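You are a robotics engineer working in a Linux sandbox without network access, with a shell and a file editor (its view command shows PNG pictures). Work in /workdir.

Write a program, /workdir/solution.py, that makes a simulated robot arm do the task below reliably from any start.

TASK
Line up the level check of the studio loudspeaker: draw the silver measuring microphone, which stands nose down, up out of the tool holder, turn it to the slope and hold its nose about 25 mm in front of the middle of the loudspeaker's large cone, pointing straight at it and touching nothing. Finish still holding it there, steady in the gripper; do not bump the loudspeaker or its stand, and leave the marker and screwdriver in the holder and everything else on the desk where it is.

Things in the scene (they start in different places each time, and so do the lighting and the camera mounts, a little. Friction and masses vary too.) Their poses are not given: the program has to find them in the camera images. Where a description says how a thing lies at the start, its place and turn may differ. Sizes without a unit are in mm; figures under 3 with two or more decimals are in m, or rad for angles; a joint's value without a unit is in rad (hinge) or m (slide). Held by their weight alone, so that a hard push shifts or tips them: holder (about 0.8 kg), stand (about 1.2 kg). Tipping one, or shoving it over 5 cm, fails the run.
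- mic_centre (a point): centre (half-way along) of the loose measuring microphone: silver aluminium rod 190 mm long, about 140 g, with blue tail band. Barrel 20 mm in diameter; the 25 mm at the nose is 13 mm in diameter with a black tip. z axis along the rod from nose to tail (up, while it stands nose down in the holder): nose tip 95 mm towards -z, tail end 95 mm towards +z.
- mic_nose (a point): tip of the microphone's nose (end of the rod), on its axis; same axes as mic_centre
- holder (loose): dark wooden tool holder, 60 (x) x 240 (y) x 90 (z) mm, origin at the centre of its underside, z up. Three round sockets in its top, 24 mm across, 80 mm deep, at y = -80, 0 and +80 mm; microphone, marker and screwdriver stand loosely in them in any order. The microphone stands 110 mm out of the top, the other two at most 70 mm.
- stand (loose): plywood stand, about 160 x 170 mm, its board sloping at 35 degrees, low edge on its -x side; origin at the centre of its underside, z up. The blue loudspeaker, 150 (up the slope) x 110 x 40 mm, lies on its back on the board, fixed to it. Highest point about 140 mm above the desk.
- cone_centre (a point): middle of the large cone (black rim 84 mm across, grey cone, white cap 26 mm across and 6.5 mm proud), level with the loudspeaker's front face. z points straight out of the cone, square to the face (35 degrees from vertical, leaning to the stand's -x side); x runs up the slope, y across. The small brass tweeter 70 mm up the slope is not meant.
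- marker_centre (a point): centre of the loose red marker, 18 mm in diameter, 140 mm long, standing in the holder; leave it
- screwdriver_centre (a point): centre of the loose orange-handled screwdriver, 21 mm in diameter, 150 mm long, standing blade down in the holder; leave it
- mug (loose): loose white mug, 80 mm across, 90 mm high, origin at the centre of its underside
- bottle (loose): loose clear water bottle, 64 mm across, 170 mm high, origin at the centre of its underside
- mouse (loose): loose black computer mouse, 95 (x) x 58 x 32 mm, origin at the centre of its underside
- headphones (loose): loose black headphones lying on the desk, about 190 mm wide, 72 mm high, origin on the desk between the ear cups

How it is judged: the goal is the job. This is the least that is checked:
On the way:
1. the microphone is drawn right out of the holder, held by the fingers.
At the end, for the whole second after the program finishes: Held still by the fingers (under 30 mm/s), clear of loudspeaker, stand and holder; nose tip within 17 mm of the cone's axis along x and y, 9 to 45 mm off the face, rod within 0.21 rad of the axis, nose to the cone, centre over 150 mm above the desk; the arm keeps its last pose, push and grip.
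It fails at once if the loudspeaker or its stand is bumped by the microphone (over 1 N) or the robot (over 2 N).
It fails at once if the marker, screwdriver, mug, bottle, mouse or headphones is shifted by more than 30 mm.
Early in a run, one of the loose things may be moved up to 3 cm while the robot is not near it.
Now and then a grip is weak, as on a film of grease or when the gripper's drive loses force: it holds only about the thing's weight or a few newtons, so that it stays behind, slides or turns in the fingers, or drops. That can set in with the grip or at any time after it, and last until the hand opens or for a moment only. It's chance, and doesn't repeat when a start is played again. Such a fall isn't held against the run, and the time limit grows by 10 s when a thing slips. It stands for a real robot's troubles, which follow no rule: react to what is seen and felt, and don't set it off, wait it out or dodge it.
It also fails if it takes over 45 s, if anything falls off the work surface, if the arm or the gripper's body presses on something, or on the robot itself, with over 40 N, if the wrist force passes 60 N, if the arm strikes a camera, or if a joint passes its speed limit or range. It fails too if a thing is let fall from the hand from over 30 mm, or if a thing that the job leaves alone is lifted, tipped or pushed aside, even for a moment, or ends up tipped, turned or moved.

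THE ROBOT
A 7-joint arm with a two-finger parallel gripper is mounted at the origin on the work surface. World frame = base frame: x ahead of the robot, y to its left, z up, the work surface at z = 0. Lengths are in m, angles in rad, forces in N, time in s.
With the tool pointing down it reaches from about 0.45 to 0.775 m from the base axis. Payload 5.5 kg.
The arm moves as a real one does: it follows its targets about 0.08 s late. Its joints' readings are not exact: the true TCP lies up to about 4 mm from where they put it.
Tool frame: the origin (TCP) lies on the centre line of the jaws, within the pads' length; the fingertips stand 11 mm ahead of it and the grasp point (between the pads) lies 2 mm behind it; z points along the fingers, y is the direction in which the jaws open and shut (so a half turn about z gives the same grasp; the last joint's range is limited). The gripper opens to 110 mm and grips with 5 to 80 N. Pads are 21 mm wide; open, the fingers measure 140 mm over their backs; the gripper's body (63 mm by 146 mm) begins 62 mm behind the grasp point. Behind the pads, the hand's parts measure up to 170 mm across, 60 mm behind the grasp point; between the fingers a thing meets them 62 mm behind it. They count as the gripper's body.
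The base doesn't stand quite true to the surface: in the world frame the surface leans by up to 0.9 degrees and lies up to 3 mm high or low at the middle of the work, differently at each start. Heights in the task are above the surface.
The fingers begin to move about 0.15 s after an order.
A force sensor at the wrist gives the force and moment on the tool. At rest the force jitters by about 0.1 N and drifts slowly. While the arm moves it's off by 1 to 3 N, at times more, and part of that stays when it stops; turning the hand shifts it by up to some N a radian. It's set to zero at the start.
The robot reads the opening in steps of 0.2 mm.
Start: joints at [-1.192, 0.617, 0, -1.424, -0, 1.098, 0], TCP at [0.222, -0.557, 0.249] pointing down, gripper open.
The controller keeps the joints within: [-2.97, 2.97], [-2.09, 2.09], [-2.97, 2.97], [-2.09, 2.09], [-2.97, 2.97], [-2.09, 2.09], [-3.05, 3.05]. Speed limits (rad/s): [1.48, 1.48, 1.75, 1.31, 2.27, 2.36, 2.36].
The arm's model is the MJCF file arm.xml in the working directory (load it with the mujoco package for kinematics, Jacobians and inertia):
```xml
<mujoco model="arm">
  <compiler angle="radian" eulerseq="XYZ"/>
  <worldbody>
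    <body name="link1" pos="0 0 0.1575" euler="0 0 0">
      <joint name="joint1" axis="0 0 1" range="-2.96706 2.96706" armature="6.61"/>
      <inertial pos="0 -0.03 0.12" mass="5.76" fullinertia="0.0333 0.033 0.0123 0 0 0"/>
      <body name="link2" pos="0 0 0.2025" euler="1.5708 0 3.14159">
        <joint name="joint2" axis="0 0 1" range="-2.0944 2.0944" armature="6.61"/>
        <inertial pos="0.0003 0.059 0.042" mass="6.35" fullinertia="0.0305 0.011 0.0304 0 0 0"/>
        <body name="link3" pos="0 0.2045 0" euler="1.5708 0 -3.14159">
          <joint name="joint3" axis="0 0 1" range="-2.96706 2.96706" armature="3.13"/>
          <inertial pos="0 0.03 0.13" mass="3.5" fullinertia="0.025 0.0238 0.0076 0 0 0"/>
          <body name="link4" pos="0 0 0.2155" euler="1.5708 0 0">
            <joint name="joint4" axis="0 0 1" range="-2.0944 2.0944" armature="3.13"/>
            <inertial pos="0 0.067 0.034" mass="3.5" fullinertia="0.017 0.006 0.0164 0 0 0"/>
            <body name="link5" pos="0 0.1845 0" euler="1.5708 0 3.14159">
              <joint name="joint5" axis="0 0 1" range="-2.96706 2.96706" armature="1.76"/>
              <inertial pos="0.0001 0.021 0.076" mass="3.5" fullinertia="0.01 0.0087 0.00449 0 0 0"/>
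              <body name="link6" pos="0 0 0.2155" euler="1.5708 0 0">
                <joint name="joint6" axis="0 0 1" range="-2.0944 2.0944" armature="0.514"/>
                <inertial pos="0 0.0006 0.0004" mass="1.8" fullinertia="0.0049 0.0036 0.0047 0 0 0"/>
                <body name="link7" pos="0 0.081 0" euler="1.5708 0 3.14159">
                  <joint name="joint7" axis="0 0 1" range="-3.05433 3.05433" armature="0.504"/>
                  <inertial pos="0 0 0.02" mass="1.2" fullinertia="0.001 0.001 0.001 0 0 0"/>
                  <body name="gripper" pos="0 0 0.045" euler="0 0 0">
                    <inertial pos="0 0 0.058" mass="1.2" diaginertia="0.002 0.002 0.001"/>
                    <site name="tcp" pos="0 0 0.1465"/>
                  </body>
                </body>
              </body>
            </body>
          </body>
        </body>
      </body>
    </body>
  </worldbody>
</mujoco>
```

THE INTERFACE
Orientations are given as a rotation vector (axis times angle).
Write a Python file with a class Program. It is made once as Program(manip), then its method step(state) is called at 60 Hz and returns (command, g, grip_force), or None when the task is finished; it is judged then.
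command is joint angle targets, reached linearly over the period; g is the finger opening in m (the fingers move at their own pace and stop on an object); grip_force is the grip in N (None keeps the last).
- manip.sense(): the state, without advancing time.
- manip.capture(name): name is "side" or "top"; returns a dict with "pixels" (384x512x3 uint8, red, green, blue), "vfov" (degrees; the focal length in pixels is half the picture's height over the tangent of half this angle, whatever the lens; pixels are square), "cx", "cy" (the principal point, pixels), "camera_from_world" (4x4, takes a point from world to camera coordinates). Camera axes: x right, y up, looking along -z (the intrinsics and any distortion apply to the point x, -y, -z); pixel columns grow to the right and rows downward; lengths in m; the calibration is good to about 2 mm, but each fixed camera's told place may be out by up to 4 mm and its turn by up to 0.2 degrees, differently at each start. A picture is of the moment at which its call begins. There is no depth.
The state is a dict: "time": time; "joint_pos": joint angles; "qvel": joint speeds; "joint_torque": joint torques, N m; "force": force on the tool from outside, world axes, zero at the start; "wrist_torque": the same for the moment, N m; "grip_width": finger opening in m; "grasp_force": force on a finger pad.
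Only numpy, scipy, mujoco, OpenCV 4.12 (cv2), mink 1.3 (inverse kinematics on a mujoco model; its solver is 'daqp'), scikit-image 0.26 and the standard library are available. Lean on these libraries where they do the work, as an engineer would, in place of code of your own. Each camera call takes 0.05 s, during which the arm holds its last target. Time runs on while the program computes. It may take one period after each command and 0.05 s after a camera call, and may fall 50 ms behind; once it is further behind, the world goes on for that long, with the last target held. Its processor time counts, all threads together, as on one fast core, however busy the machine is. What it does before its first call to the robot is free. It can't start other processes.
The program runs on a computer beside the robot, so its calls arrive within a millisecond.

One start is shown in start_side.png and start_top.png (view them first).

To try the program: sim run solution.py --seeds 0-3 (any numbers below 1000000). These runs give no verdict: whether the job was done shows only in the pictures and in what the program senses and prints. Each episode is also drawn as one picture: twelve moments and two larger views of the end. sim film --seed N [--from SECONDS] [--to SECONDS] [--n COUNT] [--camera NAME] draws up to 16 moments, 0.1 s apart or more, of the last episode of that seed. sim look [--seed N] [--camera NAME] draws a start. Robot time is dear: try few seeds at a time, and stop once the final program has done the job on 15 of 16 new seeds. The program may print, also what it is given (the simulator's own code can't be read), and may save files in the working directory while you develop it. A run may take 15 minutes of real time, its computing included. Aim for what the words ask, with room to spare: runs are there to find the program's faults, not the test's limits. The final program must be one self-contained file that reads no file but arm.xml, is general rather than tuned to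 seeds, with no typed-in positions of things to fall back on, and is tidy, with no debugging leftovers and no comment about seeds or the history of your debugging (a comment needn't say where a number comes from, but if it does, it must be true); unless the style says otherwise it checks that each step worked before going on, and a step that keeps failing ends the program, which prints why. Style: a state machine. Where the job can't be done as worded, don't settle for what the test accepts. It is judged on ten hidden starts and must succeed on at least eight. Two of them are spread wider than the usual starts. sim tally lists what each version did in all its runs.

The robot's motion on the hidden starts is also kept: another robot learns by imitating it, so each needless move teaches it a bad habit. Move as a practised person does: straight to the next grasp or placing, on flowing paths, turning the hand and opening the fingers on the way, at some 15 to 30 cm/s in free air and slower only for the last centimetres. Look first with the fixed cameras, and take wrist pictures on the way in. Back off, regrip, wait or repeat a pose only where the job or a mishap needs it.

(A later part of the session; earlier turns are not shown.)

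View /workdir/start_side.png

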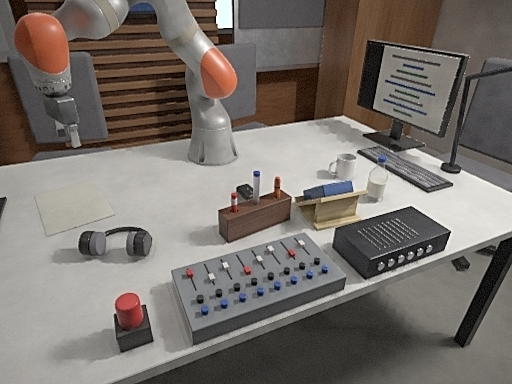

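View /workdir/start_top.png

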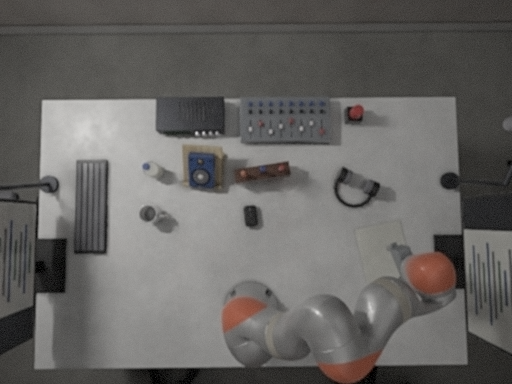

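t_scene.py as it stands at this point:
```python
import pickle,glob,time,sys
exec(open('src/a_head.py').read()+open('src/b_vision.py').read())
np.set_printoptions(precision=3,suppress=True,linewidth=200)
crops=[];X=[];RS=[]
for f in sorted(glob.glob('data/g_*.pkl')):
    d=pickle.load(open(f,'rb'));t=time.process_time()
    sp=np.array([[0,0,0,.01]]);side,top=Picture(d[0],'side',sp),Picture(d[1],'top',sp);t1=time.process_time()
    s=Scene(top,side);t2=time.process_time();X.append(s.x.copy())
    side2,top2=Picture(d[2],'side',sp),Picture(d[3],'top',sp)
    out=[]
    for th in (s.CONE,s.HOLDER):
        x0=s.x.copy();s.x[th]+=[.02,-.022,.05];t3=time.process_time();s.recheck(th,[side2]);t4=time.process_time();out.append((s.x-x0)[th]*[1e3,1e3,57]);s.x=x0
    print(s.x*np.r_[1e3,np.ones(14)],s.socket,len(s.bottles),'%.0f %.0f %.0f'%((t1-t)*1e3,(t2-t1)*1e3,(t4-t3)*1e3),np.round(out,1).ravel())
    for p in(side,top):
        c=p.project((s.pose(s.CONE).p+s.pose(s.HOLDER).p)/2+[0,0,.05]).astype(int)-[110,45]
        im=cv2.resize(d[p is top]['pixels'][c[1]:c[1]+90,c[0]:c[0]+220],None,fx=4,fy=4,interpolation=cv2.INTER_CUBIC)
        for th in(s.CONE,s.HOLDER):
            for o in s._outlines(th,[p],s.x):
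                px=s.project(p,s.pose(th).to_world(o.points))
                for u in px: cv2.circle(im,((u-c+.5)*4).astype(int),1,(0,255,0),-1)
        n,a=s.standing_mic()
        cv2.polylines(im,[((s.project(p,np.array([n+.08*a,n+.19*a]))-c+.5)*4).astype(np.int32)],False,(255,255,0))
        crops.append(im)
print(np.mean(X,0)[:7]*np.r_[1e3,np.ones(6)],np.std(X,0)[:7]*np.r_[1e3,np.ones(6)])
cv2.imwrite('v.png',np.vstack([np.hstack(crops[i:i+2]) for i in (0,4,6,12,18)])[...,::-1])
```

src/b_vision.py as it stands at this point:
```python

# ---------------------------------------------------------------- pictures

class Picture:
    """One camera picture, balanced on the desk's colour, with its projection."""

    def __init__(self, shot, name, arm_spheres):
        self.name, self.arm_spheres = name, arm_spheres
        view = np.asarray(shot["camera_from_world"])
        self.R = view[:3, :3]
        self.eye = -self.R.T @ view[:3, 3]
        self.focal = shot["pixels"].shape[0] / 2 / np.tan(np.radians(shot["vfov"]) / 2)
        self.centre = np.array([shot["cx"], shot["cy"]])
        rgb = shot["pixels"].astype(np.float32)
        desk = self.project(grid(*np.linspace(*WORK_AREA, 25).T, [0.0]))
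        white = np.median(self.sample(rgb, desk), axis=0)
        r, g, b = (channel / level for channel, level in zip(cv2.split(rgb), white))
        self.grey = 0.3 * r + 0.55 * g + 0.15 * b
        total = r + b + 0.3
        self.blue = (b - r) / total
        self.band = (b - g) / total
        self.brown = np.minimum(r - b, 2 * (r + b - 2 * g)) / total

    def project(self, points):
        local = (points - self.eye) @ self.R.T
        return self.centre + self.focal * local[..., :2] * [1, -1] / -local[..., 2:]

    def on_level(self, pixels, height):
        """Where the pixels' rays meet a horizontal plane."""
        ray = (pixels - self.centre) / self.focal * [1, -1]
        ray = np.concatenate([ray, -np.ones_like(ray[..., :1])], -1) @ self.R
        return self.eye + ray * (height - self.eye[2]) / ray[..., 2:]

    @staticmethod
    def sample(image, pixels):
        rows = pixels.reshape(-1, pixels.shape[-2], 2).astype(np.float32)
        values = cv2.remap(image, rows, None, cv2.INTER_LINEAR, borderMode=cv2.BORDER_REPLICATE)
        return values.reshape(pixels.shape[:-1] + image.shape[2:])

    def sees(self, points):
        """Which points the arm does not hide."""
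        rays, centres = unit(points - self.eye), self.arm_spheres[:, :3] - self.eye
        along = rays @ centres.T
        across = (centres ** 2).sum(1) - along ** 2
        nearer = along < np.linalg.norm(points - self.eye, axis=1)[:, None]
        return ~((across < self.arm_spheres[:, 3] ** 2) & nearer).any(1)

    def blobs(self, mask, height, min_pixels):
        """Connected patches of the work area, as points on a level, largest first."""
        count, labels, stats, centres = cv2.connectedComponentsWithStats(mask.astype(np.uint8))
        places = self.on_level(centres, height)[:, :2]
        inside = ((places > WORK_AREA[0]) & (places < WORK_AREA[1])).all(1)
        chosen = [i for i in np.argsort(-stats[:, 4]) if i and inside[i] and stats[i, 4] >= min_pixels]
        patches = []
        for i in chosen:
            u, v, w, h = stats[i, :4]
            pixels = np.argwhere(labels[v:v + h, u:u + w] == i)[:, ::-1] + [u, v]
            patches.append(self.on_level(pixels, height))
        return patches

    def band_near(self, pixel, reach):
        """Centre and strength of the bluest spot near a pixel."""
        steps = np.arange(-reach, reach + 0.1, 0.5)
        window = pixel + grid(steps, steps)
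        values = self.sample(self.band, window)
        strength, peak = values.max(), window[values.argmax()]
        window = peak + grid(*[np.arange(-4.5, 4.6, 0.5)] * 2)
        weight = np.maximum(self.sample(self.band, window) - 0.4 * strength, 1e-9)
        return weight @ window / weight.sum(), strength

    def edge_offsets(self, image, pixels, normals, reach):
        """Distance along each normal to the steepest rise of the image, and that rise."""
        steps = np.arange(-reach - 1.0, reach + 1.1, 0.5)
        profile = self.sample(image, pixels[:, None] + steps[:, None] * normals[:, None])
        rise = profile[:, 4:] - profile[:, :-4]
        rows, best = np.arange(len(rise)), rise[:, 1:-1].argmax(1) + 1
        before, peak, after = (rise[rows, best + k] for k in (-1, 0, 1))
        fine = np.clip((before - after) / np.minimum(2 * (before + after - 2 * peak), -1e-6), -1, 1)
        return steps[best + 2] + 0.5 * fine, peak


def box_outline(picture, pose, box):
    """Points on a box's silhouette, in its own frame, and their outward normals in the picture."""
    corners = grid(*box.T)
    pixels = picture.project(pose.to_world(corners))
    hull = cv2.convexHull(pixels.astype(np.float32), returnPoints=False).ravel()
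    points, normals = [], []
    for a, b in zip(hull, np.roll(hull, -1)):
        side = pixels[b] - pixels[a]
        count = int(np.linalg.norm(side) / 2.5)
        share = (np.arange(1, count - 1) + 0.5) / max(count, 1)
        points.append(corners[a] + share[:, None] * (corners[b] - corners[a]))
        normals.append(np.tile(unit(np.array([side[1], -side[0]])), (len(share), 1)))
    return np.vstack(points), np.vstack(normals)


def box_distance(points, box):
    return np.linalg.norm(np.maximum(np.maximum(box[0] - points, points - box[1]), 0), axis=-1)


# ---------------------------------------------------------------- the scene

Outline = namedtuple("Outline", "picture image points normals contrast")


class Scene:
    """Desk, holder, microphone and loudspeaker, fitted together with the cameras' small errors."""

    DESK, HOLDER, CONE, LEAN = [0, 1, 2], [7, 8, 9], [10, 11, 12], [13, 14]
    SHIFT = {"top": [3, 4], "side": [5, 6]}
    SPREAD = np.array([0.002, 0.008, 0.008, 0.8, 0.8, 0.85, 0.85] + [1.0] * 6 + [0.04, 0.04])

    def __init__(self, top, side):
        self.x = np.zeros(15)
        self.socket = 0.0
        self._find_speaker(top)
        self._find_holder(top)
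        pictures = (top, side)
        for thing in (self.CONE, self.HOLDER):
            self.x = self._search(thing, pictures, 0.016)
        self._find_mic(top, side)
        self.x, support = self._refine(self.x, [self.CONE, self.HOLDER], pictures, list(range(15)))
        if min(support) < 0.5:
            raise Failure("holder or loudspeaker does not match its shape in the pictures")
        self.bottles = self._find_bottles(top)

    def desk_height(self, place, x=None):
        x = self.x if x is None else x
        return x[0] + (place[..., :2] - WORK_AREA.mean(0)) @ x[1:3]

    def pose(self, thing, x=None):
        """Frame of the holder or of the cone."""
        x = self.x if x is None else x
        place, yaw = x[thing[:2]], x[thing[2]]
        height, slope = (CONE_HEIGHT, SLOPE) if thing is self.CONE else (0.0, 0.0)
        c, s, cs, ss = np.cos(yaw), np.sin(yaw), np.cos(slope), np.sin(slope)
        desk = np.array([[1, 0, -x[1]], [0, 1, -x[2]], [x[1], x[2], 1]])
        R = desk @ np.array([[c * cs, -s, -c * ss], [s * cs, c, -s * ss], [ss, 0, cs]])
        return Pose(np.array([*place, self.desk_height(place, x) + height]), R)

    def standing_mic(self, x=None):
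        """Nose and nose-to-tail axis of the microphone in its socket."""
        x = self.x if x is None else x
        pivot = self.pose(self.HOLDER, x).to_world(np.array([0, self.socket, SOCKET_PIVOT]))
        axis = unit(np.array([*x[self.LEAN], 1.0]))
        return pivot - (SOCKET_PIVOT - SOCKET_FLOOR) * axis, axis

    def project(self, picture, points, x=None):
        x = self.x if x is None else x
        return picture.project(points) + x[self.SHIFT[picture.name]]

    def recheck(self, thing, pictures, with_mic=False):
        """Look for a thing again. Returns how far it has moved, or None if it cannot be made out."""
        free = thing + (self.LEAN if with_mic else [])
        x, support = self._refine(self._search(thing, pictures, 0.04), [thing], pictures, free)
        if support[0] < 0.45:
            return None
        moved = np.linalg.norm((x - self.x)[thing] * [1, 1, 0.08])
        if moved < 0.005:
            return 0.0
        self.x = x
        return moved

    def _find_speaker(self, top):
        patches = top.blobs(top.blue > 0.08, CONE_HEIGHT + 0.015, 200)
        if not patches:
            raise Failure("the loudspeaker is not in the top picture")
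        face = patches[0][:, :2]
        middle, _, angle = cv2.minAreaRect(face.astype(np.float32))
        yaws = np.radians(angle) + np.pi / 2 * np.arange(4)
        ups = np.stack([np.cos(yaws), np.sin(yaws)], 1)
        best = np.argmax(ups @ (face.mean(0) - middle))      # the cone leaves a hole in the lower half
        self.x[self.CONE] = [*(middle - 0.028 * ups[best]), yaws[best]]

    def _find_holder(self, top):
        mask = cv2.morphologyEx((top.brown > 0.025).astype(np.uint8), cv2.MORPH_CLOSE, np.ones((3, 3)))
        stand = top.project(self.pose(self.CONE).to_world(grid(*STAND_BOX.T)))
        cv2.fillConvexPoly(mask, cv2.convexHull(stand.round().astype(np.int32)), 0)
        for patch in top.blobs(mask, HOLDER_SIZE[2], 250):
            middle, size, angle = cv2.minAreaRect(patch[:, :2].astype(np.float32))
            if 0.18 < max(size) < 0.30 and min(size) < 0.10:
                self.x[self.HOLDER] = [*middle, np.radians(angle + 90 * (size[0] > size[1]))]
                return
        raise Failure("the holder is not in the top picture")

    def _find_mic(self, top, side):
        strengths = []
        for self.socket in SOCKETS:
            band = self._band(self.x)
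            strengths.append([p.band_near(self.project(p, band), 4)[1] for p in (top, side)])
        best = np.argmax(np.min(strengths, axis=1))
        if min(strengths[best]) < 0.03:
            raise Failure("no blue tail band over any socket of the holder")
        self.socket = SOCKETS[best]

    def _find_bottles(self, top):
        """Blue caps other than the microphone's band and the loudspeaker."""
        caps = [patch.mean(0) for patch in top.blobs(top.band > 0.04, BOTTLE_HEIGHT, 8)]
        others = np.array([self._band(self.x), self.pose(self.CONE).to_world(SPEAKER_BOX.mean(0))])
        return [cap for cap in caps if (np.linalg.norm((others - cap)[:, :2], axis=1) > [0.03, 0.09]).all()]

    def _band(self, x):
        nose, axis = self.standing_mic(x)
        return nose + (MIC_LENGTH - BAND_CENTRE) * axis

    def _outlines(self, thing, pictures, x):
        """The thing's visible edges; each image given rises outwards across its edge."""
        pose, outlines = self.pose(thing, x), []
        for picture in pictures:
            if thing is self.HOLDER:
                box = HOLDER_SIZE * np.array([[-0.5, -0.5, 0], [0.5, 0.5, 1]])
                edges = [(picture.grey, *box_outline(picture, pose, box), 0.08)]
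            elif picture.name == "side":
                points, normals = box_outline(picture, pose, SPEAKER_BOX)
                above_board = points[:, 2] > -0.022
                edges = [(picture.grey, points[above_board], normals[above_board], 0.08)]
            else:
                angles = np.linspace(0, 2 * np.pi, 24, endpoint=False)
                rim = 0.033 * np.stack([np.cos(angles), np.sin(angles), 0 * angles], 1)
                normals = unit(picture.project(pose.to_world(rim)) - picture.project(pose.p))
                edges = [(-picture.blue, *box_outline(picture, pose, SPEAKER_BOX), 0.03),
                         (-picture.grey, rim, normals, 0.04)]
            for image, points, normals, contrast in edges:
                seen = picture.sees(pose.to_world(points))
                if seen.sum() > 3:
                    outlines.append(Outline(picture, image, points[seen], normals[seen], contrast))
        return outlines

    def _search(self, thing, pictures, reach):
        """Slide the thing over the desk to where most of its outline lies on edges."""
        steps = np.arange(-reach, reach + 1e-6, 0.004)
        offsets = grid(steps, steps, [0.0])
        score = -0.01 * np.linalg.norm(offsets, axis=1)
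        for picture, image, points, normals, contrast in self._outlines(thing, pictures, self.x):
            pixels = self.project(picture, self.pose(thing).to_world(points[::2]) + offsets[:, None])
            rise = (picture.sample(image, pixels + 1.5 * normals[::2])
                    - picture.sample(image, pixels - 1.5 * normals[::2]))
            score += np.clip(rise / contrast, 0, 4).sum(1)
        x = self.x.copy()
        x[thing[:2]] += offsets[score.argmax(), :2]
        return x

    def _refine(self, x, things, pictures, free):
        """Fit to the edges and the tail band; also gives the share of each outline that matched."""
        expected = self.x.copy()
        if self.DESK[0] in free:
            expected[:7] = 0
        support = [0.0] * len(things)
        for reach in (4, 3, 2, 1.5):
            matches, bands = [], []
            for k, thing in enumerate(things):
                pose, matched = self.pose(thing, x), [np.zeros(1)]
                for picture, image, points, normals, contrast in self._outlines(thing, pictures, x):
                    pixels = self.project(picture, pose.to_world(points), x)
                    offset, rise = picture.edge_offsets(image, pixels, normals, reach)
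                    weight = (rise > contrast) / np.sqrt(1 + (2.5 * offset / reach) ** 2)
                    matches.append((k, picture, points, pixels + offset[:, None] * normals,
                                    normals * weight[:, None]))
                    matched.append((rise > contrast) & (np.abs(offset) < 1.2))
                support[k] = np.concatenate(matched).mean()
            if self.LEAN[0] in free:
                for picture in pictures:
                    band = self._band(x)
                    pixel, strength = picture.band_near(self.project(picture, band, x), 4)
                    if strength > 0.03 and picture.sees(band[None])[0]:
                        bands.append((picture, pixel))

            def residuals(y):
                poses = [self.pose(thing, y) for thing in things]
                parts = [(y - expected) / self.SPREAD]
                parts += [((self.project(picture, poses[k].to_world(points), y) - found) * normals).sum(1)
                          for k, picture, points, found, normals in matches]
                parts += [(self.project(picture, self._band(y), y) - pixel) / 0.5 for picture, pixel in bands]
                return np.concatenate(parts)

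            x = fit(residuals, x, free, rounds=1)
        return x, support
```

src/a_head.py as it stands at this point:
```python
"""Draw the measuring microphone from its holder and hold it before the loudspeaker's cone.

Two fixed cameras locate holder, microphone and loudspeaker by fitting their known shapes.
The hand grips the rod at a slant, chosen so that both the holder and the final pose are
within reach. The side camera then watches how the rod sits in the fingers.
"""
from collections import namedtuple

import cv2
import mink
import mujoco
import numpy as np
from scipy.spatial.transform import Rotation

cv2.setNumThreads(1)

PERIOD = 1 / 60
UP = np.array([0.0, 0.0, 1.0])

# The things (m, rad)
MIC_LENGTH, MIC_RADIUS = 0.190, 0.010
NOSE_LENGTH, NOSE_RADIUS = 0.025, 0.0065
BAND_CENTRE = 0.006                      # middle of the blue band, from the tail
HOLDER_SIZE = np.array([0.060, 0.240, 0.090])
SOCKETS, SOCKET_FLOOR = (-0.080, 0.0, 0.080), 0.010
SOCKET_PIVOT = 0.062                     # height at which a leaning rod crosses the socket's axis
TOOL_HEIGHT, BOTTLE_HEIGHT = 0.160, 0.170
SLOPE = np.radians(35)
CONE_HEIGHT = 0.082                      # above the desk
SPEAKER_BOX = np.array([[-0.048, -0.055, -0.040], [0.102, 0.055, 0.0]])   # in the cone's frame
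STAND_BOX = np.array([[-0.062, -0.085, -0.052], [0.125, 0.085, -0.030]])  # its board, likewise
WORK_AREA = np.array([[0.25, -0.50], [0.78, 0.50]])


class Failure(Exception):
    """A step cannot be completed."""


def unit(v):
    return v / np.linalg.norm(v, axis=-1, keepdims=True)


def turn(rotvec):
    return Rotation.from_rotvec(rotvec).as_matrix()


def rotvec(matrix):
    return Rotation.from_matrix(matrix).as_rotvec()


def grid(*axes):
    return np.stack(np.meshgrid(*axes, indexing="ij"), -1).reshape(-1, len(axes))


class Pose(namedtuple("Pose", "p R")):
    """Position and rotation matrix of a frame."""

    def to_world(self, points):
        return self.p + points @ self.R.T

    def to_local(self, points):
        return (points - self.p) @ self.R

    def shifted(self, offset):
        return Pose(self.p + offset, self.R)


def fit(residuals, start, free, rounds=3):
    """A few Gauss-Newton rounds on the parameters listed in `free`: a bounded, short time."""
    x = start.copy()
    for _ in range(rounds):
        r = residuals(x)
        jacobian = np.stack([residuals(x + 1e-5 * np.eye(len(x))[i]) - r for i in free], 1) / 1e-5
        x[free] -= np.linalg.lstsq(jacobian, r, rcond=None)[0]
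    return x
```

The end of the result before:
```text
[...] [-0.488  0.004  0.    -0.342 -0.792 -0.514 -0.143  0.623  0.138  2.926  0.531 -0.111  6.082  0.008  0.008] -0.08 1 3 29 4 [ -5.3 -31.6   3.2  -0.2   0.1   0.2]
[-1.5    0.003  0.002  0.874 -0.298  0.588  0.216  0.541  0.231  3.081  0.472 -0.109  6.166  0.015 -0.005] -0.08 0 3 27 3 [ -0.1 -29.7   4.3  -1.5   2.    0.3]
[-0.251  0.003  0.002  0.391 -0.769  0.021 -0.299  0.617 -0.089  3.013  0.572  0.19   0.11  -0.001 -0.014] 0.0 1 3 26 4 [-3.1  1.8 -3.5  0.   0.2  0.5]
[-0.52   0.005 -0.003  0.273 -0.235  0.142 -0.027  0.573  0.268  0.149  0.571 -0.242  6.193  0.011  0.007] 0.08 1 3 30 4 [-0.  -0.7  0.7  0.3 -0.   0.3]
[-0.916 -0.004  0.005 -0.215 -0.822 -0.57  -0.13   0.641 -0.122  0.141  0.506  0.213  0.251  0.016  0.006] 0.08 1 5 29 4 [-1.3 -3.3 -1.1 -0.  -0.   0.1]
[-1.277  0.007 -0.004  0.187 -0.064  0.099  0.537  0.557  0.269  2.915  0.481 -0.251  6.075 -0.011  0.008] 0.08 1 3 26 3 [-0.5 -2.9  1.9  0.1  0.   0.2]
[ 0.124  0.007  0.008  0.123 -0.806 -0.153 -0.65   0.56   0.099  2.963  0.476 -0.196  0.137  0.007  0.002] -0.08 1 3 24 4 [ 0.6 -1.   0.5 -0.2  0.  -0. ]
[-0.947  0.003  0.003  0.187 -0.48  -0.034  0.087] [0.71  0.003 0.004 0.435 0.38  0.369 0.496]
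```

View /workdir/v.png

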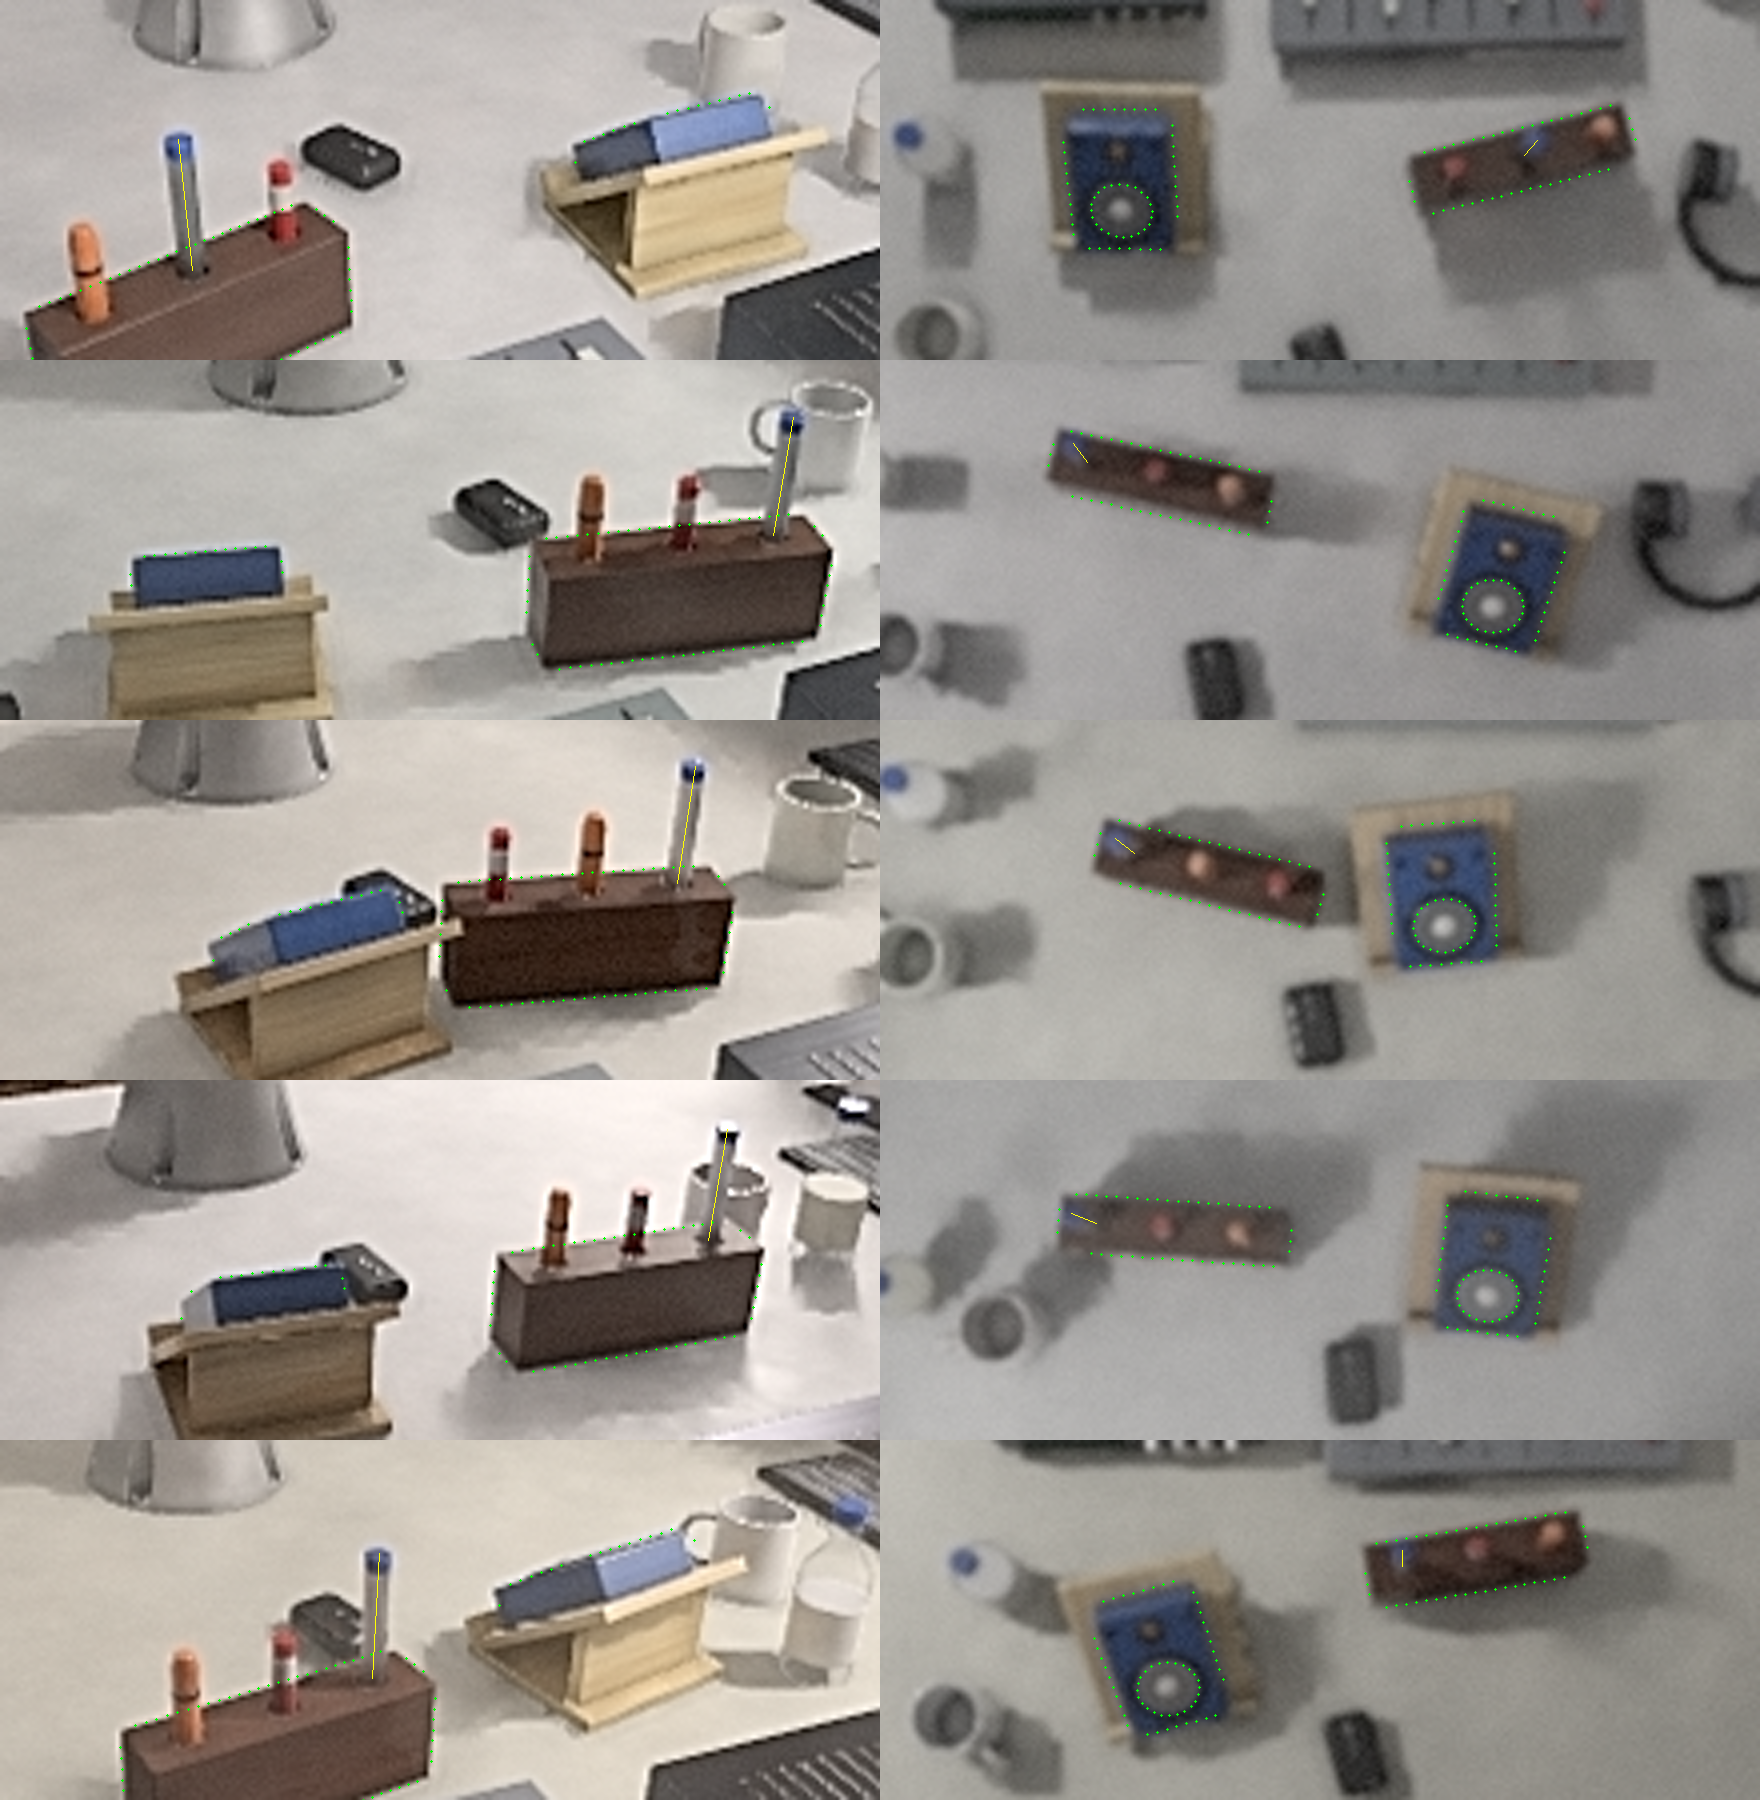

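```bash
cd /workdir; python - <<'E'
s=open('src/b_vision.py').read()
s=s.replace("""                edges = [(picture.grey, points[above_board], normals[above_board], 0.08)]
""","""                edges = [(image, points[above_board], normals[above_board], contrast)
                         for image, contrast in ((picture.grey, 0.10), (-picture.blue, 0.02))]
""")
open('src/b_vision.py','w').write(s)
E
cat > t_cal.py <<'E'
import pickle,glob,time,sys
exec(open('src/a_head.py').read()+open('src/b_vision.py').read())
np.set_printoptions(precision=3,suppress=True,linewidth=200)
sp=np.array([[0,0,0,.01]]);P=[]
for f in sorted(glob.glob('data/g_*.pkl')):
    d=pickle.load(open(f,'rb'));P.append((Picture(d[1],'top',sp),Picture(d[0],'side',sp)))
for x0 in(-.048,-.05,-.053):
  for CONE_HEIGHT in(.079,.082,.085):
    SPEAKER_BOX[:,0]=x0,x0+.15;X=[];E={}
    for pics in P:
        s=Scene(*pics);X.append(s.x)
        for k,o in enumerate(s._outlines(s.CONE,pics,s.x)):
            off,r=o.picture.edge_offsets(o.image,s.project(o.picture,s.pose(s.CONE).to_world(o.points)),o.normals,2.5)
            for d,n in zip(off[r>o.contrast],o.normals[r>o.contrast]):
                E.setdefault((k,'RDLU'[int(round(np.arctan2(n[1],n[0])/np.pi*2))%4]),[]).append(d)
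    print(x0,CONE_HEIGHT,np.mean(X,0)[[0,1,2,3,4,5,6,13,14]]*np.r_[1e3,np.ones(8)],'%.3f'%np.mean(np.abs(np.concatenate(list(E.values())))))
    print('    ',' '.join('%d%s %.2f'%(*k,np.median(v)) for k,v in sorted(E.items())))
E
python t_cal.py; python t_scene.py | cut -c110-
```

```text
-0.048 0.079 [-0.697  0.005  0.003  0.192 -0.551 -0.033 -0.03   0.006 -0.001] 0.602
     0D -0.21 0L -1.03 0R -0.49 0U -2.27 1D -0.12 1L 0.12 1R -0.08 1U 0.30 2L -0.08 2R -0.19 2U 0.22 3L -1.12 3R -0.36 3U -0.13
-0.048 0.082 [-1.045  0.004  0.004  0.192 -0.491 -0.024  0.148  0.006 -0.001] 0.601
     0D -0.10 0L -1.12 0R -0.54 0U -2.48 1D -0.06 1L 0.11 1R -0.09 1U 0.22 2L 0.04 2R -0.13 2U 0.11 3L -1.06 3R -0.53 3U -0.17
-0.048 0.085 [-1.392  0.002  0.005  0.188 -0.415 -0.009  0.324  0.006 -0.002] 0.609
     0D 0.00 0L -1.15 0R -0.55 0U -2.50 1D 0.03 1L 0.13 1R -0.12 1U 0.14 2L 0.07 2R -0.07 2U 0.02 3L -1.12 3R -0.48 3U -0.30
-0.05 0.079 [-0.645  0.005  0.003  0.198 -0.565 -0.029 -0.061  0.006 -0.001] 0.575
     0D -0.42 0L -1.07 0R -0.46 0U -1.95 1D -0.02 1L 0.13 1R -0.07 1U 0.23 2L -0.07 2R -0.17 2U 0.24 3L -1.09 3R -0.34 3U -0.11
-0.05 0.082 [-1.011  0.004  0.004  0.2   -0.506 -0.018  0.123  0.006 -0.001] 0.580
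     0D -0.36 0L -1.11 0R -0.49 0U -2.08 1D 0.04 1L 0.11 1R -0.07 1U 0.11 2L 0.01 2R -0.14 2U 0.11 3L -1.04 3R -0.41 3U -0.17
-0.05 0.085 [-1.357  0.003  0.005  0.199 -0.437 -0.003  0.301  0.006 -0.002] 0.596
     0D -0.30 0L -1.17 0R -0.53 0U -2.22 1D 0.08 1L 0.13 1R -0.06 1U 0.02 2L -0.00 2R -0.08 2U 0.02 3L -1.05 3R -0.47 3U -0.29
-0.053 0.079 [-0.575  0.005  0.003  0.217 -0.56  -0.014 -0.098  0.006 -0.001] 0.545
     0D -0.95 0L -1.13 0R -0.40 0U -1.35 1D -0.03 1L 0.10 1R -0.02 1U 0.14 2L -0.09 2R -0.15 2U 0.25 3L -1.11 3R -0.31 3U -0.10
-0.053 0.082 [-0.958  0.005  0.004  0.217 -0.516 -0.004  0.095  0.006 -0.001] 0.563
     0D -0.89 0L -1.13 0R -0.45 0U -1.48 1D 0.08 1L 0.09 1R -0.05 1U 0.06 2L -0.07 2R -0.13 2U 0.14 3L -1.15 3R -0.29 3U -0.17
-0.053 0.085 [-1.322  0.004  0.005  0.208 -0.457  0.005  0.275  0.006 -0.002] 0.587
     0D -0.75 0L -1.13 0R -0.51 0U -1.67 1D 0.18 1L 0.12 1R -0.07 1U -0.09 2L -0.05 2R -0.07 2U 0.05 3L -1.16 3R -0.38 3U -0.27
0 1 32 75 4 [ 0.4 -2.4 -0.8  0.1 -0.  -0. ]
0 1 6 30 4 [ 0.5 -0.3  0.  -0.2  0.1  0.3]
.08 1 3 31 5 [ 0.5  1.1 -0.3 -0.5  0.5  0.3]
.08 1 3 29 4 [-0.6  2.   2.4 -1.2  0.9  0.3]
08 0 3 29 4 [-1.  -2.7  1.   0.  -0.   0.3]
.08 1 3 28 4 [-0.8 -2.9  1.7 -0.2  0.1  0.2]
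.08 0 2 29 4 [ 1.6  3.4  0.7 -1.6  1.8  0.2]
0 1 3 29 4 [-1.6  0.7 -1.8  0.   0.2  0.5]
08 1 3 29 4 [-0.  -0.2  0.3  0.2  0.   0.4]
08 1 3 29 4 [ 0.  -6.  -0.9 -0.1 -0.   0.2]
08 1 3 30 4 [-0.6 -2.3  1.6  0.1  0.   0.2]
.08 1 3 29 4 [ 0.5 -0.6  0.4 -0.3 -0.  -0.1]
```

```bash
cd /workdir; python - <<'E'
s=open('src/b_vision.py').read()
a=s.index("    def _outlines(");b=s.index("    def _search(")
s=s[:a]+'''    def _outlines(self, thing, pictures, x, colour=False):
        """The thing's visible edges; each image given rises outwards across its edge.

        Colour edges are distinctive but blurred: good for searching, not for measuring.
        """
        pose, outlines = self.pose(thing, x), []
        for picture in pictures:
            points, normals = box_outline(picture, pose, SPEAKER_BOX if thing is self.CONE else HOLDER_BOX)
            if thing is self.CONE:
                above_board = points[:, 2] > -0.022
                points, normals = points[above_board], normals[above_board]
            edges = [(picture.grey, points, normals, 0.08)]
            if colour and thing is self.CONE:
                edges.append((-picture.blue, points, normals, 0.02))
            if thing is self.CONE and picture.name == "top":
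                angles = np.linspace(0, 2 * np.pi, 24, endpoint=False)
                rim = 0.033 * np.stack([np.cos(angles), np.sin(angles), 0 * angles], 1)
                outward = unit(picture.project(pose.to_world(rim)) - picture.project(pose.p))
                edges.append((-picture.grey, rim, outward, 0.04))
            for image, points, normals, contrast in edges:
                seen = picture.sees(pose.to_world(points))
                if seen.sum() > 3:
                    outlines.append(Outline(picture, image, points[seen], normals[seen], contrast))
        return outlines

'''+s[b:]
s=s.replace("in self._outlines(thing, pictures, self.x):","in self._outlines(thing, pictures, self.x, True):")
s=s.replace("""        best = np.argmax(np.min(strengths, axis=1))
        if min(strengths[best]) < 0.03:""","""        best = np.argmax(np.sum(strengths, axis=1))
        if np.sum(strengths[best]) < 0.07:""")
open('src/b_vision.py','w').write(s)
s=open('src/a_head.py').read()
s=s.replace("HOLDER_SIZE = np.array([0.060, 0.240, 0.090])","HOLDER_BOX = np.array([[-0.030, -0.120, 0.0], [0.030, 0.120, 0.090]])")
s=s.replace("[[-0.048, -0.055, -0.040], [0.102,","[[-0.050, -0.055, -0.040], [0.100,")
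open('src/a_head.py','w').write(s)
E
sed -i 's/HOLDER_SIZE\[2\]/HOLDER_BOX[1, 2]/' src/b_vision.py
python t_cal.py; python t_scene.py
```

```text
-0.048 0.079 [-0.373  0.004  0.003  0.176 -0.487 -0.027 -0.087  0.006 -0.001] 0.376
     0D 0.34 0L -0.36 0R -0.14 1D -0.11 1L 0.14 1R -0.08 1U 0.32 2L -0.00 2R -0.22 2U 0.09
-0.048 0.082 [-0.688  0.003  0.004  0.164 -0.441 -0.027  0.084  0.006 -0.001] 0.370
     0D 0.36 0L -0.44 0R -0.10 1D -0.04 1L 0.13 1R -0.07 1U 0.18 2L -0.01 2R -0.21 2U -0.07
-0.048 0.085 [-0.989  0.002  0.005  0.157 -0.397 -0.021  0.241  0.006 -0.002] 0.393
     0D 0.47 0L -0.42 0R -0.24 1D 0.00 1L 0.12 1R -0.08 1U 0.08 2L 0.02 2R -0.27 2U -0.17
-0.05 0.079 [-0.342  0.004  0.002  0.179 -0.492 -0.02  -0.112  0.006 -0.001] 0.355
     0D 0.06 0L -0.43 0R -0.12 1D -0.02 1L 0.20 1R -0.08 1U 0.15 2L -0.15 2R -0.18 2U 0.11
-0.05 0.082 [-0.668  0.003  0.004  0.18  -0.451 -0.016  0.06   0.006 -0.001] 0.328
     0D 0.10 0L -0.51 0R -0.17 1D 0.04 1L 0.17 1R -0.04 1U 0.07 2L -0.02 2R -0.20 2U -0.06
-0.05 0.085 [-0.972  0.002  0.004  0.165 -0.404 -0.01   0.219  0.006 -0.002] 0.372
     0D 0.12 0L -0.52 0R -0.23 1D 0.09 1L 0.13 1R -0.07 1U 0.01 2L -0.02 2R -0.23 2U -0.15
-0.053 0.079 [-0.351  0.004  0.002  0.196 -0.502 -0.006 -0.132  0.005 -0.   ] 0.401
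     0D -0.32 0L -0.43 0R -0.07 1D 0.12 1L 0.16 1R -0.11 1U -0.01 2L -0.23 2R -0.10 2U 0.12
-0.053 0.082 [-0.639  0.004  0.003  0.195 -0.461  0.002  0.013  0.006 -0.001] 0.350
     0D -0.27 0L -0.50 0R -0.06 1D 0.17 1L 0.18 1R -0.10 1U -0.08 2L -0.09 2R -0.12 2U -0.03
-0.053 0.085 [-0.956  0.003  0.004  0.182 -0.416  0.008  0.179  0.006 -0.001] 0.367
     0D -0.20 0L -0.52 0R -0.06 1D 0.29 1L 0.17 1R -0.10 1U -0.19 2L -0.10 2R -0.13 2U -0.14
[-1.706 -0.     0.004 -0.576  0.159 -0.357  0.919  0.603 -0.23   0.224  0.553  0.205 -0.052  0.012  0.004] 0.0 1 10 28 4 [-0.  -1.2  0.2  0.1 -0.  -0. ]
[-1.717  0.002  0.002  0.931 -0.224  0.558  0.671  0.643 -0.19   0.042  0.495  0.158  6.087 -0.007 -0.002] 0.0 1 6 28 4 [ 0.2 -0.2  1.7 -0.1  0.1  0.3]
[-1.337  0.002  0.008  0.522 -0.315  0.307  0.373  0.631  0.121  2.944  0.497 -0.241  6.062  0.009 -0.011] -0.08 1 3 27 4 [ 0.8  1.6 -0.7 -0.5  0.4  0.2]
[ 0.507  0.004  0.006  0.074 -1.22  -0.375 -0.793  0.572  0.132  2.9    0.512 -0.119  0.092  0.009 -0.003] -0.08 1 2 26 4 [ 1.8  3.7 -2.1 -0.9  0.9  0.6]
[-0.785  0.008  0.013  0.116 -0.202  0.015  0.262  0.497 -0.22   3.035  0.578  0.2    6.017  0.006 -0.014] 0.08 0 3 25 4 [-1.5 -0.4  1.8  0.2 -0.2  0.1]
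[-0.299  0.003  0.    -0.294 -0.781 -0.483 -0.125  0.623  0.138  2.926  0.531 -0.11   6.072  0.007  0.008] -0.08 1 3 26 4 [ 3.4  7.5 -5.3 -0.2  0.   0.2]
[-1.163  0.003  0.     0.886 -0.296  0.612  0.179  0.541  0.231  3.082  0.473 -0.108  6.217  0.014 -0.005] -0.08 0 3 26 3 [ 1.2  0.4  0.4 -1.4  1.8  0.4]
[-0.012  0.003  0.003  0.41  -0.714  0.043 -0.354  0.617 -0.089  3.012  0.573  0.19   0.082 -0.001 -0.014] 0.0 1 3 26 4 [-2.3  2.5 -1.8  0.1  0.1  0.5]
[-0.282  0.005 -0.003  0.23  -0.213  0.149 -0.008  0.573  0.268  0.149  0.571 -0.243  6.208  0.011  0.007] 0.08 1 3 25 3 [-0.1 -0.4 -0.1  0.3 -0.   0.3]
[-0.656 -0.005  0.009 -0.187 -0.823 -0.564 -0.243  0.641 -0.122  0.139  0.507  0.211  0.206  0.015  0.007] 0.08 1 3 26 4 [-0.7 -2.3  1.1  0.1 -0.  -0.1]
[-1.008  0.006 -0.004 -0.03   0.004  0.057  0.49   0.558  0.269  2.916  0.482 -0.252  6.085 -0.012  0.006] 0.08 1 3 26 3 [-0.5 -2.6  1.3  0.1  0.1  0.2]
[ 0.441  0.006  0.006  0.079 -0.79  -0.15  -0.652  0.56   0.099  2.963  0.477 -0.196  0.148  0.007  0.002] -0.08 1 3 25 4 [ 0.4 -0.5  0.  -0.1  0.   0.1]
[-0.668  0.003  0.004  0.18  -0.451 -0.016  0.06 ] [0.726 0.003 0.005 0.431 0.389 0.37  0.499]
```

```bash
cd /workdir; cat > src/d_arm.py <<'E'

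# ---------------------------------------------------------------- the arm

JOINT_RANGE = np.array([2.97, 2.09, 2.97, 2.09, 2.97, 2.09, 3.05])
JOINT_SPEED = np.array([1.48, 1.48, 1.75, 1.31, 2.27, 2.36, 2.36])
SHOULDER, UPPER_ARM, FOREARM, WRIST_TO_TCP = np.array([0, 0, 0.36]), 0.42, 0.40, 0.2725
GRASP_POINT = np.array([0, 0, -0.002])
HAND_BOXES = np.array([[[-0.011, -0.041, -0.030], [0.011, 0.041, 0.011]],     # fingers, part open
                       [[-0.016, -0.070, -0.064], [0.016, 0.070, -0.030]],    # knuckles
                       [[-0.032, -0.085, -0.150], [0.032, 0.085, -0.062]],    # body
                       [[-0.065, -0.065, -0.340], [0.065, 0.065, -0.150]]])   # wrist


class Arm:
    """Kinematics on arm.xml, and the joint targets last sent."""

    def __init__(self):
        self.model = mujoco.MjModel.from_xml_path("arm.xml")
        self.data = mujoco.MjData(self.model)
        self.configuration = mink.Configuration(self.model)
        self.tool = mink.FrameTask("tcp", "site", position_cost=1.0, orientation_cost=0.3)
        self.elbow = mink.PostureTask(self.model, cost=[0, 0, 0.05, 0, 0, 0, 0])
        self.elbow.set_target(np.zeros(7))
        self.limits = [mink.ConfigurationLimit(self.model, min_distance_from_limits=0.03)]

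    def pose(self, joints):
        self.data.qpos[:] = joints
        mujoco.mj_kinematics(self.model, self.data)
        return Pose(self.data.site_xpos[0].copy(), self.data.site_xmat[0].reshape(3, 3).copy())

    def spheres(self, joints):
        """Rows of centre and radius that cover the arm and the hand."""
        hand = self.pose(joints)
        elbow, wrist = self.data.body("link4").xpos, self.data.body("link6").xpos
        links = np.vstack([np.linspace(SHOULDER, elbow, 8), np.linspace(elbow, wrist, 8),
                           hand.to_world(grid([0], [0], [-0.22, -0.18]))])
        body = hand.to_world(grid([0], [-0.04, 0, 0.04], [-0.13, -0.09]))
        fingers = hand.to_world(grid([0], [-0.025, 0.025], [-0.05, -0.025, 0]))
        return np.vstack([np.c_[centres, np.full(len(centres), radius)]
                          for centres, radius in ((links, 0.085), (body, 0.05), (fingers, 0.025))])

    def solve(self, pose, joints):
        """Joints for a pose close to that of `joints`."""
        self.configuration.update(joints)
        self.tool.set_target(mink.SE3.from_rotation_and_translation(mink.SO3.from_matrix(pose.R), pose.p))
        for _ in range(2):
            velocity = mink.solve_ik(self.configuration, [self.tool, self.elbow], PERIOD, "daqp",
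                                     damping=1e-6, limits=self.limits)
            self.configuration.integrate_inplace(velocity, PERIOD)
        return self.configuration.q.copy()


class Motion:
    """The hand's path, as a sum of smooth straight strokes that may overlap in time."""

    Stroke = namedtuple("Stroke", "start cruise ramp shift spin")
    TURN_SPEED = 0.9

    def __init__(self, pose):
        self.origin = self.goal = pose
        self.strokes, self.clock = [], 0.0

    @property
    def remaining(self):
        return max([s.start + s.cruise + s.ramp for s in self.strokes] + [self.clock]) - self.clock

    def add(self, pose, speed, ramp=0.45, overlap=0.0):
        """Go on to `pose`, setting off `overlap` seconds before the path so far ends."""
        shift, spin = pose.p - self.goal.p, rotvec(pose.R @ self.goal.R.T)
        cruise = max(np.linalg.norm(shift) / speed, np.linalg.norm(spin) / self.TURN_SPEED, 0.5 * ramp)
        start = self.clock + max(self.remaining - overlap, 0.0)
        self.strokes.append(self.Stroke(start, cruise, ramp, shift, spin))
        self.goal = pose

    def pose(self, ahead=0.0):
        def run_up(t, ramp):
            u = np.clip(t / ramp, 0, 1)
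            return ramp * (u ** 3 - u ** 4 / 2) + max(t - ramp, 0)

        p, R = self.origin
        for start, cruise, ramp, shift, spin in self.strokes:
            t = self.clock + ahead - start
            share = (run_up(t, ramp) - run_up(t - cruise, ramp)) / cruise
            p, R = p + share * shift, turn(share * spin) @ R
        return Pose(p, R)


# ---------------------------------------------------------------- choosing the grip

ROLLS = np.radians(np.arange(0, 360, 10))


def posture(hands):
    """Elbow-up joints of many hand poses at once, and a cost for nearing the arm's limits."""
    wrist = hands.p - WRIST_TO_TCP * hands.R[..., 2] - SHOULDER
    cosine = ((wrist ** 2).sum(-1) - UPPER_ARM ** 2 - FOREARM ** 2) / (2 * UPPER_ARM * FOREARM)
    bend = np.arccos(np.clip(cosine, -1, 1))
    swing = np.arctan2(wrist[:, 1], wrist[:, 0])
    lean = (np.arctan2(np.hypot(wrist[:, 0], wrist[:, 1]), wrist[:, 2])
            - np.arctan2(FOREARM * np.sin(bend), UPPER_ARM + FOREARM * np.cos(bend)))
    forearm = Rotation.from_euler("ZY", np.c_[swing, lean + bend])
    hand = (forearm.inv() * Rotation.from_matrix(hands.R)).as_euler("ZYZ")
    joints = np.c_[swing, lean, 0 * swing, -bend, hand]
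    room = np.min([(JOINT_RANGE - np.abs(joints)).min(1), bend - 0.40, hand[:, 1] - 0.30], axis=0)
    return joints, np.where(room > 0.06, 40 * np.maximum(0.25 - room, 0) ** 2, np.inf)


def crowding(hands, obstacles):
    """Cost of each hand pose for coming near obstacles, given as rows of centre and radius."""
    local = np.einsum("nmi,nij->nmj", obstacles[:, :3] - hands.p[:, None], hands.R)
    gap = np.min([box_distance(local, box) - obstacles[:, 3] for box in HAND_BOXES], axis=(0, 2))
    return np.where(gap > 0.010, (np.maximum(0.025 - gap, 0) / 0.012) ** 2, np.inf)


def travel(start, end):
    """Effort of moving between joint positions; the wrist's joints count for less."""
    return np.linalg.norm((end - start) * [1, 1, 1, 1, 0.6, 0.6, 0.5], axis=-1)


def aligning(a, b):
    """The smallest rotation that takes direction a to direction b."""
    return Rotation.align_vectors([b], [a])[0].as_matrix()


def holding_poses(grip, target):
    """Hand poses that put a gripped rod on the target rod, one for each roll about it."""
    R = turn(ROLLS[:, None] * target.axis) @ aligning(grip.axis, target.axis)
    return Pose(target.nose - R @ grip.nose, R)


def slanted_grip(slant, from_tail):
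    """The rod in the tool frame, lying between the pads at `slant` to the fingers."""
    axis = np.array([np.sin(slant), 0, -np.cos(slant)])
    return Rod(GRASP_POINT - (MIC_LENGTH - from_tail) * axis, axis)


def choose_grip(grips, rod, target, joints, obstacles):
    """The grip and hand pose that take `rod` and bring it to `target` with the least effort."""
    best, least = None, np.inf
    for grip in grips:
        picks, ends = holding_poses(grip, rod), holding_poses(grip, target)
        (pick_joints, pick_cost), (end_joints, end_cost) = posture(picks), posture(ends)
        pick_cost += crowding(picks, obstacles) + 0.5 * travel(joints, pick_joints)
        end_cost += crowding(ends, obstacles)
        cost = pick_cost + (travel(pick_joints[:, None], end_joints) + end_cost).min(1)
        k = cost.argmin()
        if cost[k] < least:
            best, least = (grip, Pose(picks.p[k], picks.R[k])), cost[k]
    if best is None:
        raise Failure("no grip reaches both the microphone and the cone")
    return best


def choose_hold(grip, target, joints, obstacles):
    """The nearest comfortable hand pose that puts the gripped rod on `target`, or None."""
    hands = holding_poses(grip, target)
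    end_joints, cost = posture(hands)
    cost += crowding(hands, obstacles) + travel(joints, end_joints)
    k = cost.argmin()
    return Pose(hands.p[k], hands.R[k]) if np.isfinite(cost[k]) else None

E
python - <<'E'
s=open('src/a_head.py').read()
s=s.replace('''def fit(''','''class Rod(namedtuple("Rod", "nose axis")):
    """The microphone: its nose tip and the direction from nose to tail."""

    def point(self, from_nose):
        return self.nose + np.multiply.outer(from_nose, self.axis)

    def to_world(self, frame):
        return Rod(frame.to_world(self.nose), frame.R @ self.axis)

    def to_local(self, frame):
        return Rod(frame.to_local(self.nose), self.axis @ frame.R)


def fit(''')
open('src/a_head.py','w').write(s)
s=open('src/b_vision.py').read()
s=s.replace('''        """Nose and nose-to-tail axis of the microphone in its socket."""
''','')
s=s.replace("return pivot - (SOCKET_PIVOT - SOCKET_FLOOR) * axis, axis","return Rod(pivot - (SOCKET_PIVOT - SOCKET_FLOOR) * axis, axis)")
s=s.replace('''        nose, axis = self.standing_mic(x)
        return nose + (MIC_LENGTH - BAND_CENTRE) * axis
''','''        return self.standing_mic(x).point(MIC_LENGTH - BAND_CENTRE)
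''')
s=s.replace('''    def project(self, picture, points, x=None):''','''    def before_cone(self, distance):
        """The microphone pointing at the cone from a distance."""
        cone = self.pose(self.CONE)
        return Rod(cone.p + distance * cone.R[:, 2], cone.R[:, 2])

    def obstacles(self):
        """Rows of centre and radius for what the hand must keep clear of."""
        holder, cone = self.pose(self.HOLDER), self.pose(self.CONE)
        tools = grid([0], [y for y in SOCKETS if y != self.socket], [0.11, TOOL_HEIGHT - 0.011])
        groups = [(holder.to_world(tools), 0.013),
                  (holder.to_world(grid([0], np.linspace(-0.1, 0.1, 6), [0.025, 0.065])), 0.04),
                  (cone.to_world(grid([-0.035, 0.025, 0.085], [-0.04, 0, 0.04], [-0.02])), 0.028),
                  (cone.to_world(grid([-0.05, 0.03, 0.11], [-0.07, 0.07], [-0.045])), 0.025)]
        for cap in self.bottles:
            groups += [([cap - 0.012 * UP], 0.02), (cap - np.outer([0.06, 0.12], UP), 0.035)]
        return np.vstack([np.c_[centres, np.full(len(centres), radius)] for centres, radius in groups])

    def project(self, picture, points, x=None):''')
open('src/b_vision.py','w').write(s)
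E
cat > t_plan.py <<'E'
import pickle,glob,time,sys
exec(''.join(open('src/'+f).read() for f in('a_head.py','b_vision.py','d_arm.py')))
np.set_printoptions(precision=2,suppress=True,linewidth=200)
sp=np.array([[0,0,0,.01]]);q0=np.array([-1.192,.617,0,-1.424,0,1.098,0]);arm=Arm()
for f in sorted(glob.glob('data/g_*.pkl')):
    d=pickle.load(open(f,'rb'));s=Scene(Picture(d[1],'top',sp),Picture(d[0],'side',sp));t=time.process_time()
    g,h=choose_grip([slanted_grip(a,.035) for a in np.radians(np.arange(-60,61,7.5))],s.standing_mic(),s.before_cone(.025),q0,s.obstacles())
    t=time.process_time()-t
    q=posture(Pose(h.p[None],h.R[None]))[0][0];e=choose_hold(g,s.before_cone(.025),q,s.obstacles());qe=posture(Pose(e.p[None],e.R[None]))[0][0]
    print('%.0fms'%(t*1e3),np.degrees(np.arcsin(g.axis[0])).round(),h.p,-h.R[:,2],e.p,-e.R[:,2],q,qe,np.degrees(np.linalg.norm(rotvec(e.R@h.R.T))).round(),np.abs(arm.pose(q).R-h.R).max().round(4))
E
python t_plan.py
```

```text
21ms 45.0 [ 0.6  -0.23  0.16] [-0.34 -0.61  0.71] [0.45 0.21 0.23] [ 0.08 -0.36  0.93] [-0.66  0.94 -0.   -1.32  0.84  1.19  0.98] [ 0.23  0.44  0.   -1.83  0.49  0.92  0.38] 92.0 0.0
20ms 45.0 [ 0.64 -0.19  0.16] [-0.46 -0.54  0.7 ] [0.39 0.18 0.23] [ 0.17 -0.02  0.98] [-0.58  0.88 -0.   -1.44  1.    0.99  1.04] [ 0.38  0.4   0.   -1.86  0.09  1.04  0.5 ] 124.0 0.0
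21ms 45.0 [0.65 0.2  0.16] [-0.14 -0.7   0.7 ] [ 0.4  -0.22  0.22] [ 0.06 -0.31  0.95] [ 0.01  0.87  0.   -1.46  1.04  0.94  1.09] [-0.63  0.49 -0.   -1.75  0.24  1.15 -0.22] 74.0 0.0
21ms 45.0 [0.59 0.21 0.17] [ 0.   -0.71  0.71] [ 0.41 -0.13  0.23] [ 0.07 -0.46  0.88] [ 0.03  0.83  0.   -1.53  0.97  1.03  0.97] [-0.54  0.49 -0.   -1.8   0.4   1.21 -0.28] 65.0 0.0
20ms 60.0 [ 0.49 -0.3   0.16] [-0.67 -0.55  0.5 ] [0.48 0.23 0.23] [ 0.07 -0.64  0.77] [-0.97  0.88 -0.   -1.68  1.2   1.19  0.65] [ 0.11  0.54  0.   -1.82  0.86  1.    0.33] 90.0 0.0
21ms 45.0 [0.64 0.22 0.16] [-0.1  -0.69  0.71] [ 0.43 -0.09  0.23] [ 0.12 -0.19  0.97] [ 0.05  0.87  0.   -1.45  1.01  0.94  1.1 ] [-0.3   0.42 -0.   -1.83  0.17  1.07 -0.  ] 80.0 0.0
20ms 60.0 [0.55 0.31 0.16] [-0.74  0.44  0.51] [ 0.37 -0.1   0.23] [0.39 0.31 0.87] [ 0.89  0.87  0.   -1.66 -1.35  1.06 -0.71] [-0.04  0.45 -0.   -1.88 -0.35  1.24 -0.06] 133.0 0.0
21ms 45.0 [ 0.62 -0.09  0.16] [-0.37 -0.61  0.7 ] [0.47 0.18 0.23] [ 0.04 -0.51  0.86] [-0.46  0.81 -0.   -1.59  1.03  0.98  0.95] [ 0.09  0.47  0.   -1.85  0.68  0.94  0.19] 87.0 0.0
20ms 45.0 [0.56 0.35 0.16] [ 0.26 -0.66  0.71] [ 0.47 -0.23  0.23] [ 0.08 -0.32  0.94] [ 0.26  0.95  0.   -1.29  0.86  1.18  1.01] [-0.58  0.63 -0.   -1.5   0.24  1.27 -0.25] 52.0 0.0
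20ms 45.0 [ 0.63 -0.04  0.16] [-0.33 -0.61  0.72] [0.41 0.19 0.23] [ 0.18 -0.29  0.94] [-0.37  0.82 -0.   -1.57  1.02  0.95  1.01] [ 0.24  0.41  0.   -1.88  0.39  1.01  0.15] 109.0 0.0
20ms 60.0 [0.54 0.19 0.16] [ 0.15 -0.85  0.51] [ 0.38 -0.23  0.23] [ 0.22 -0.5   0.84] [-0.07  0.92 -0.   -1.56  1.05  1.3   0.66] [-0.7   0.64 -0.   -1.57  0.25  1.46 -0.21] 50.0 0.0
20ms 45.0 [0.57 0.18 0.17] [ 0.13 -0.69  0.71] [ 0.37 -0.21  0.23] [ 0.09 -0.47  0.88] [-0.02  0.86 -0.   -1.46  0.85  1.18  0.89] [-0.7   0.54 -0.   -1.73  0.31  1.29 -0.44] 58.0 0.0
```

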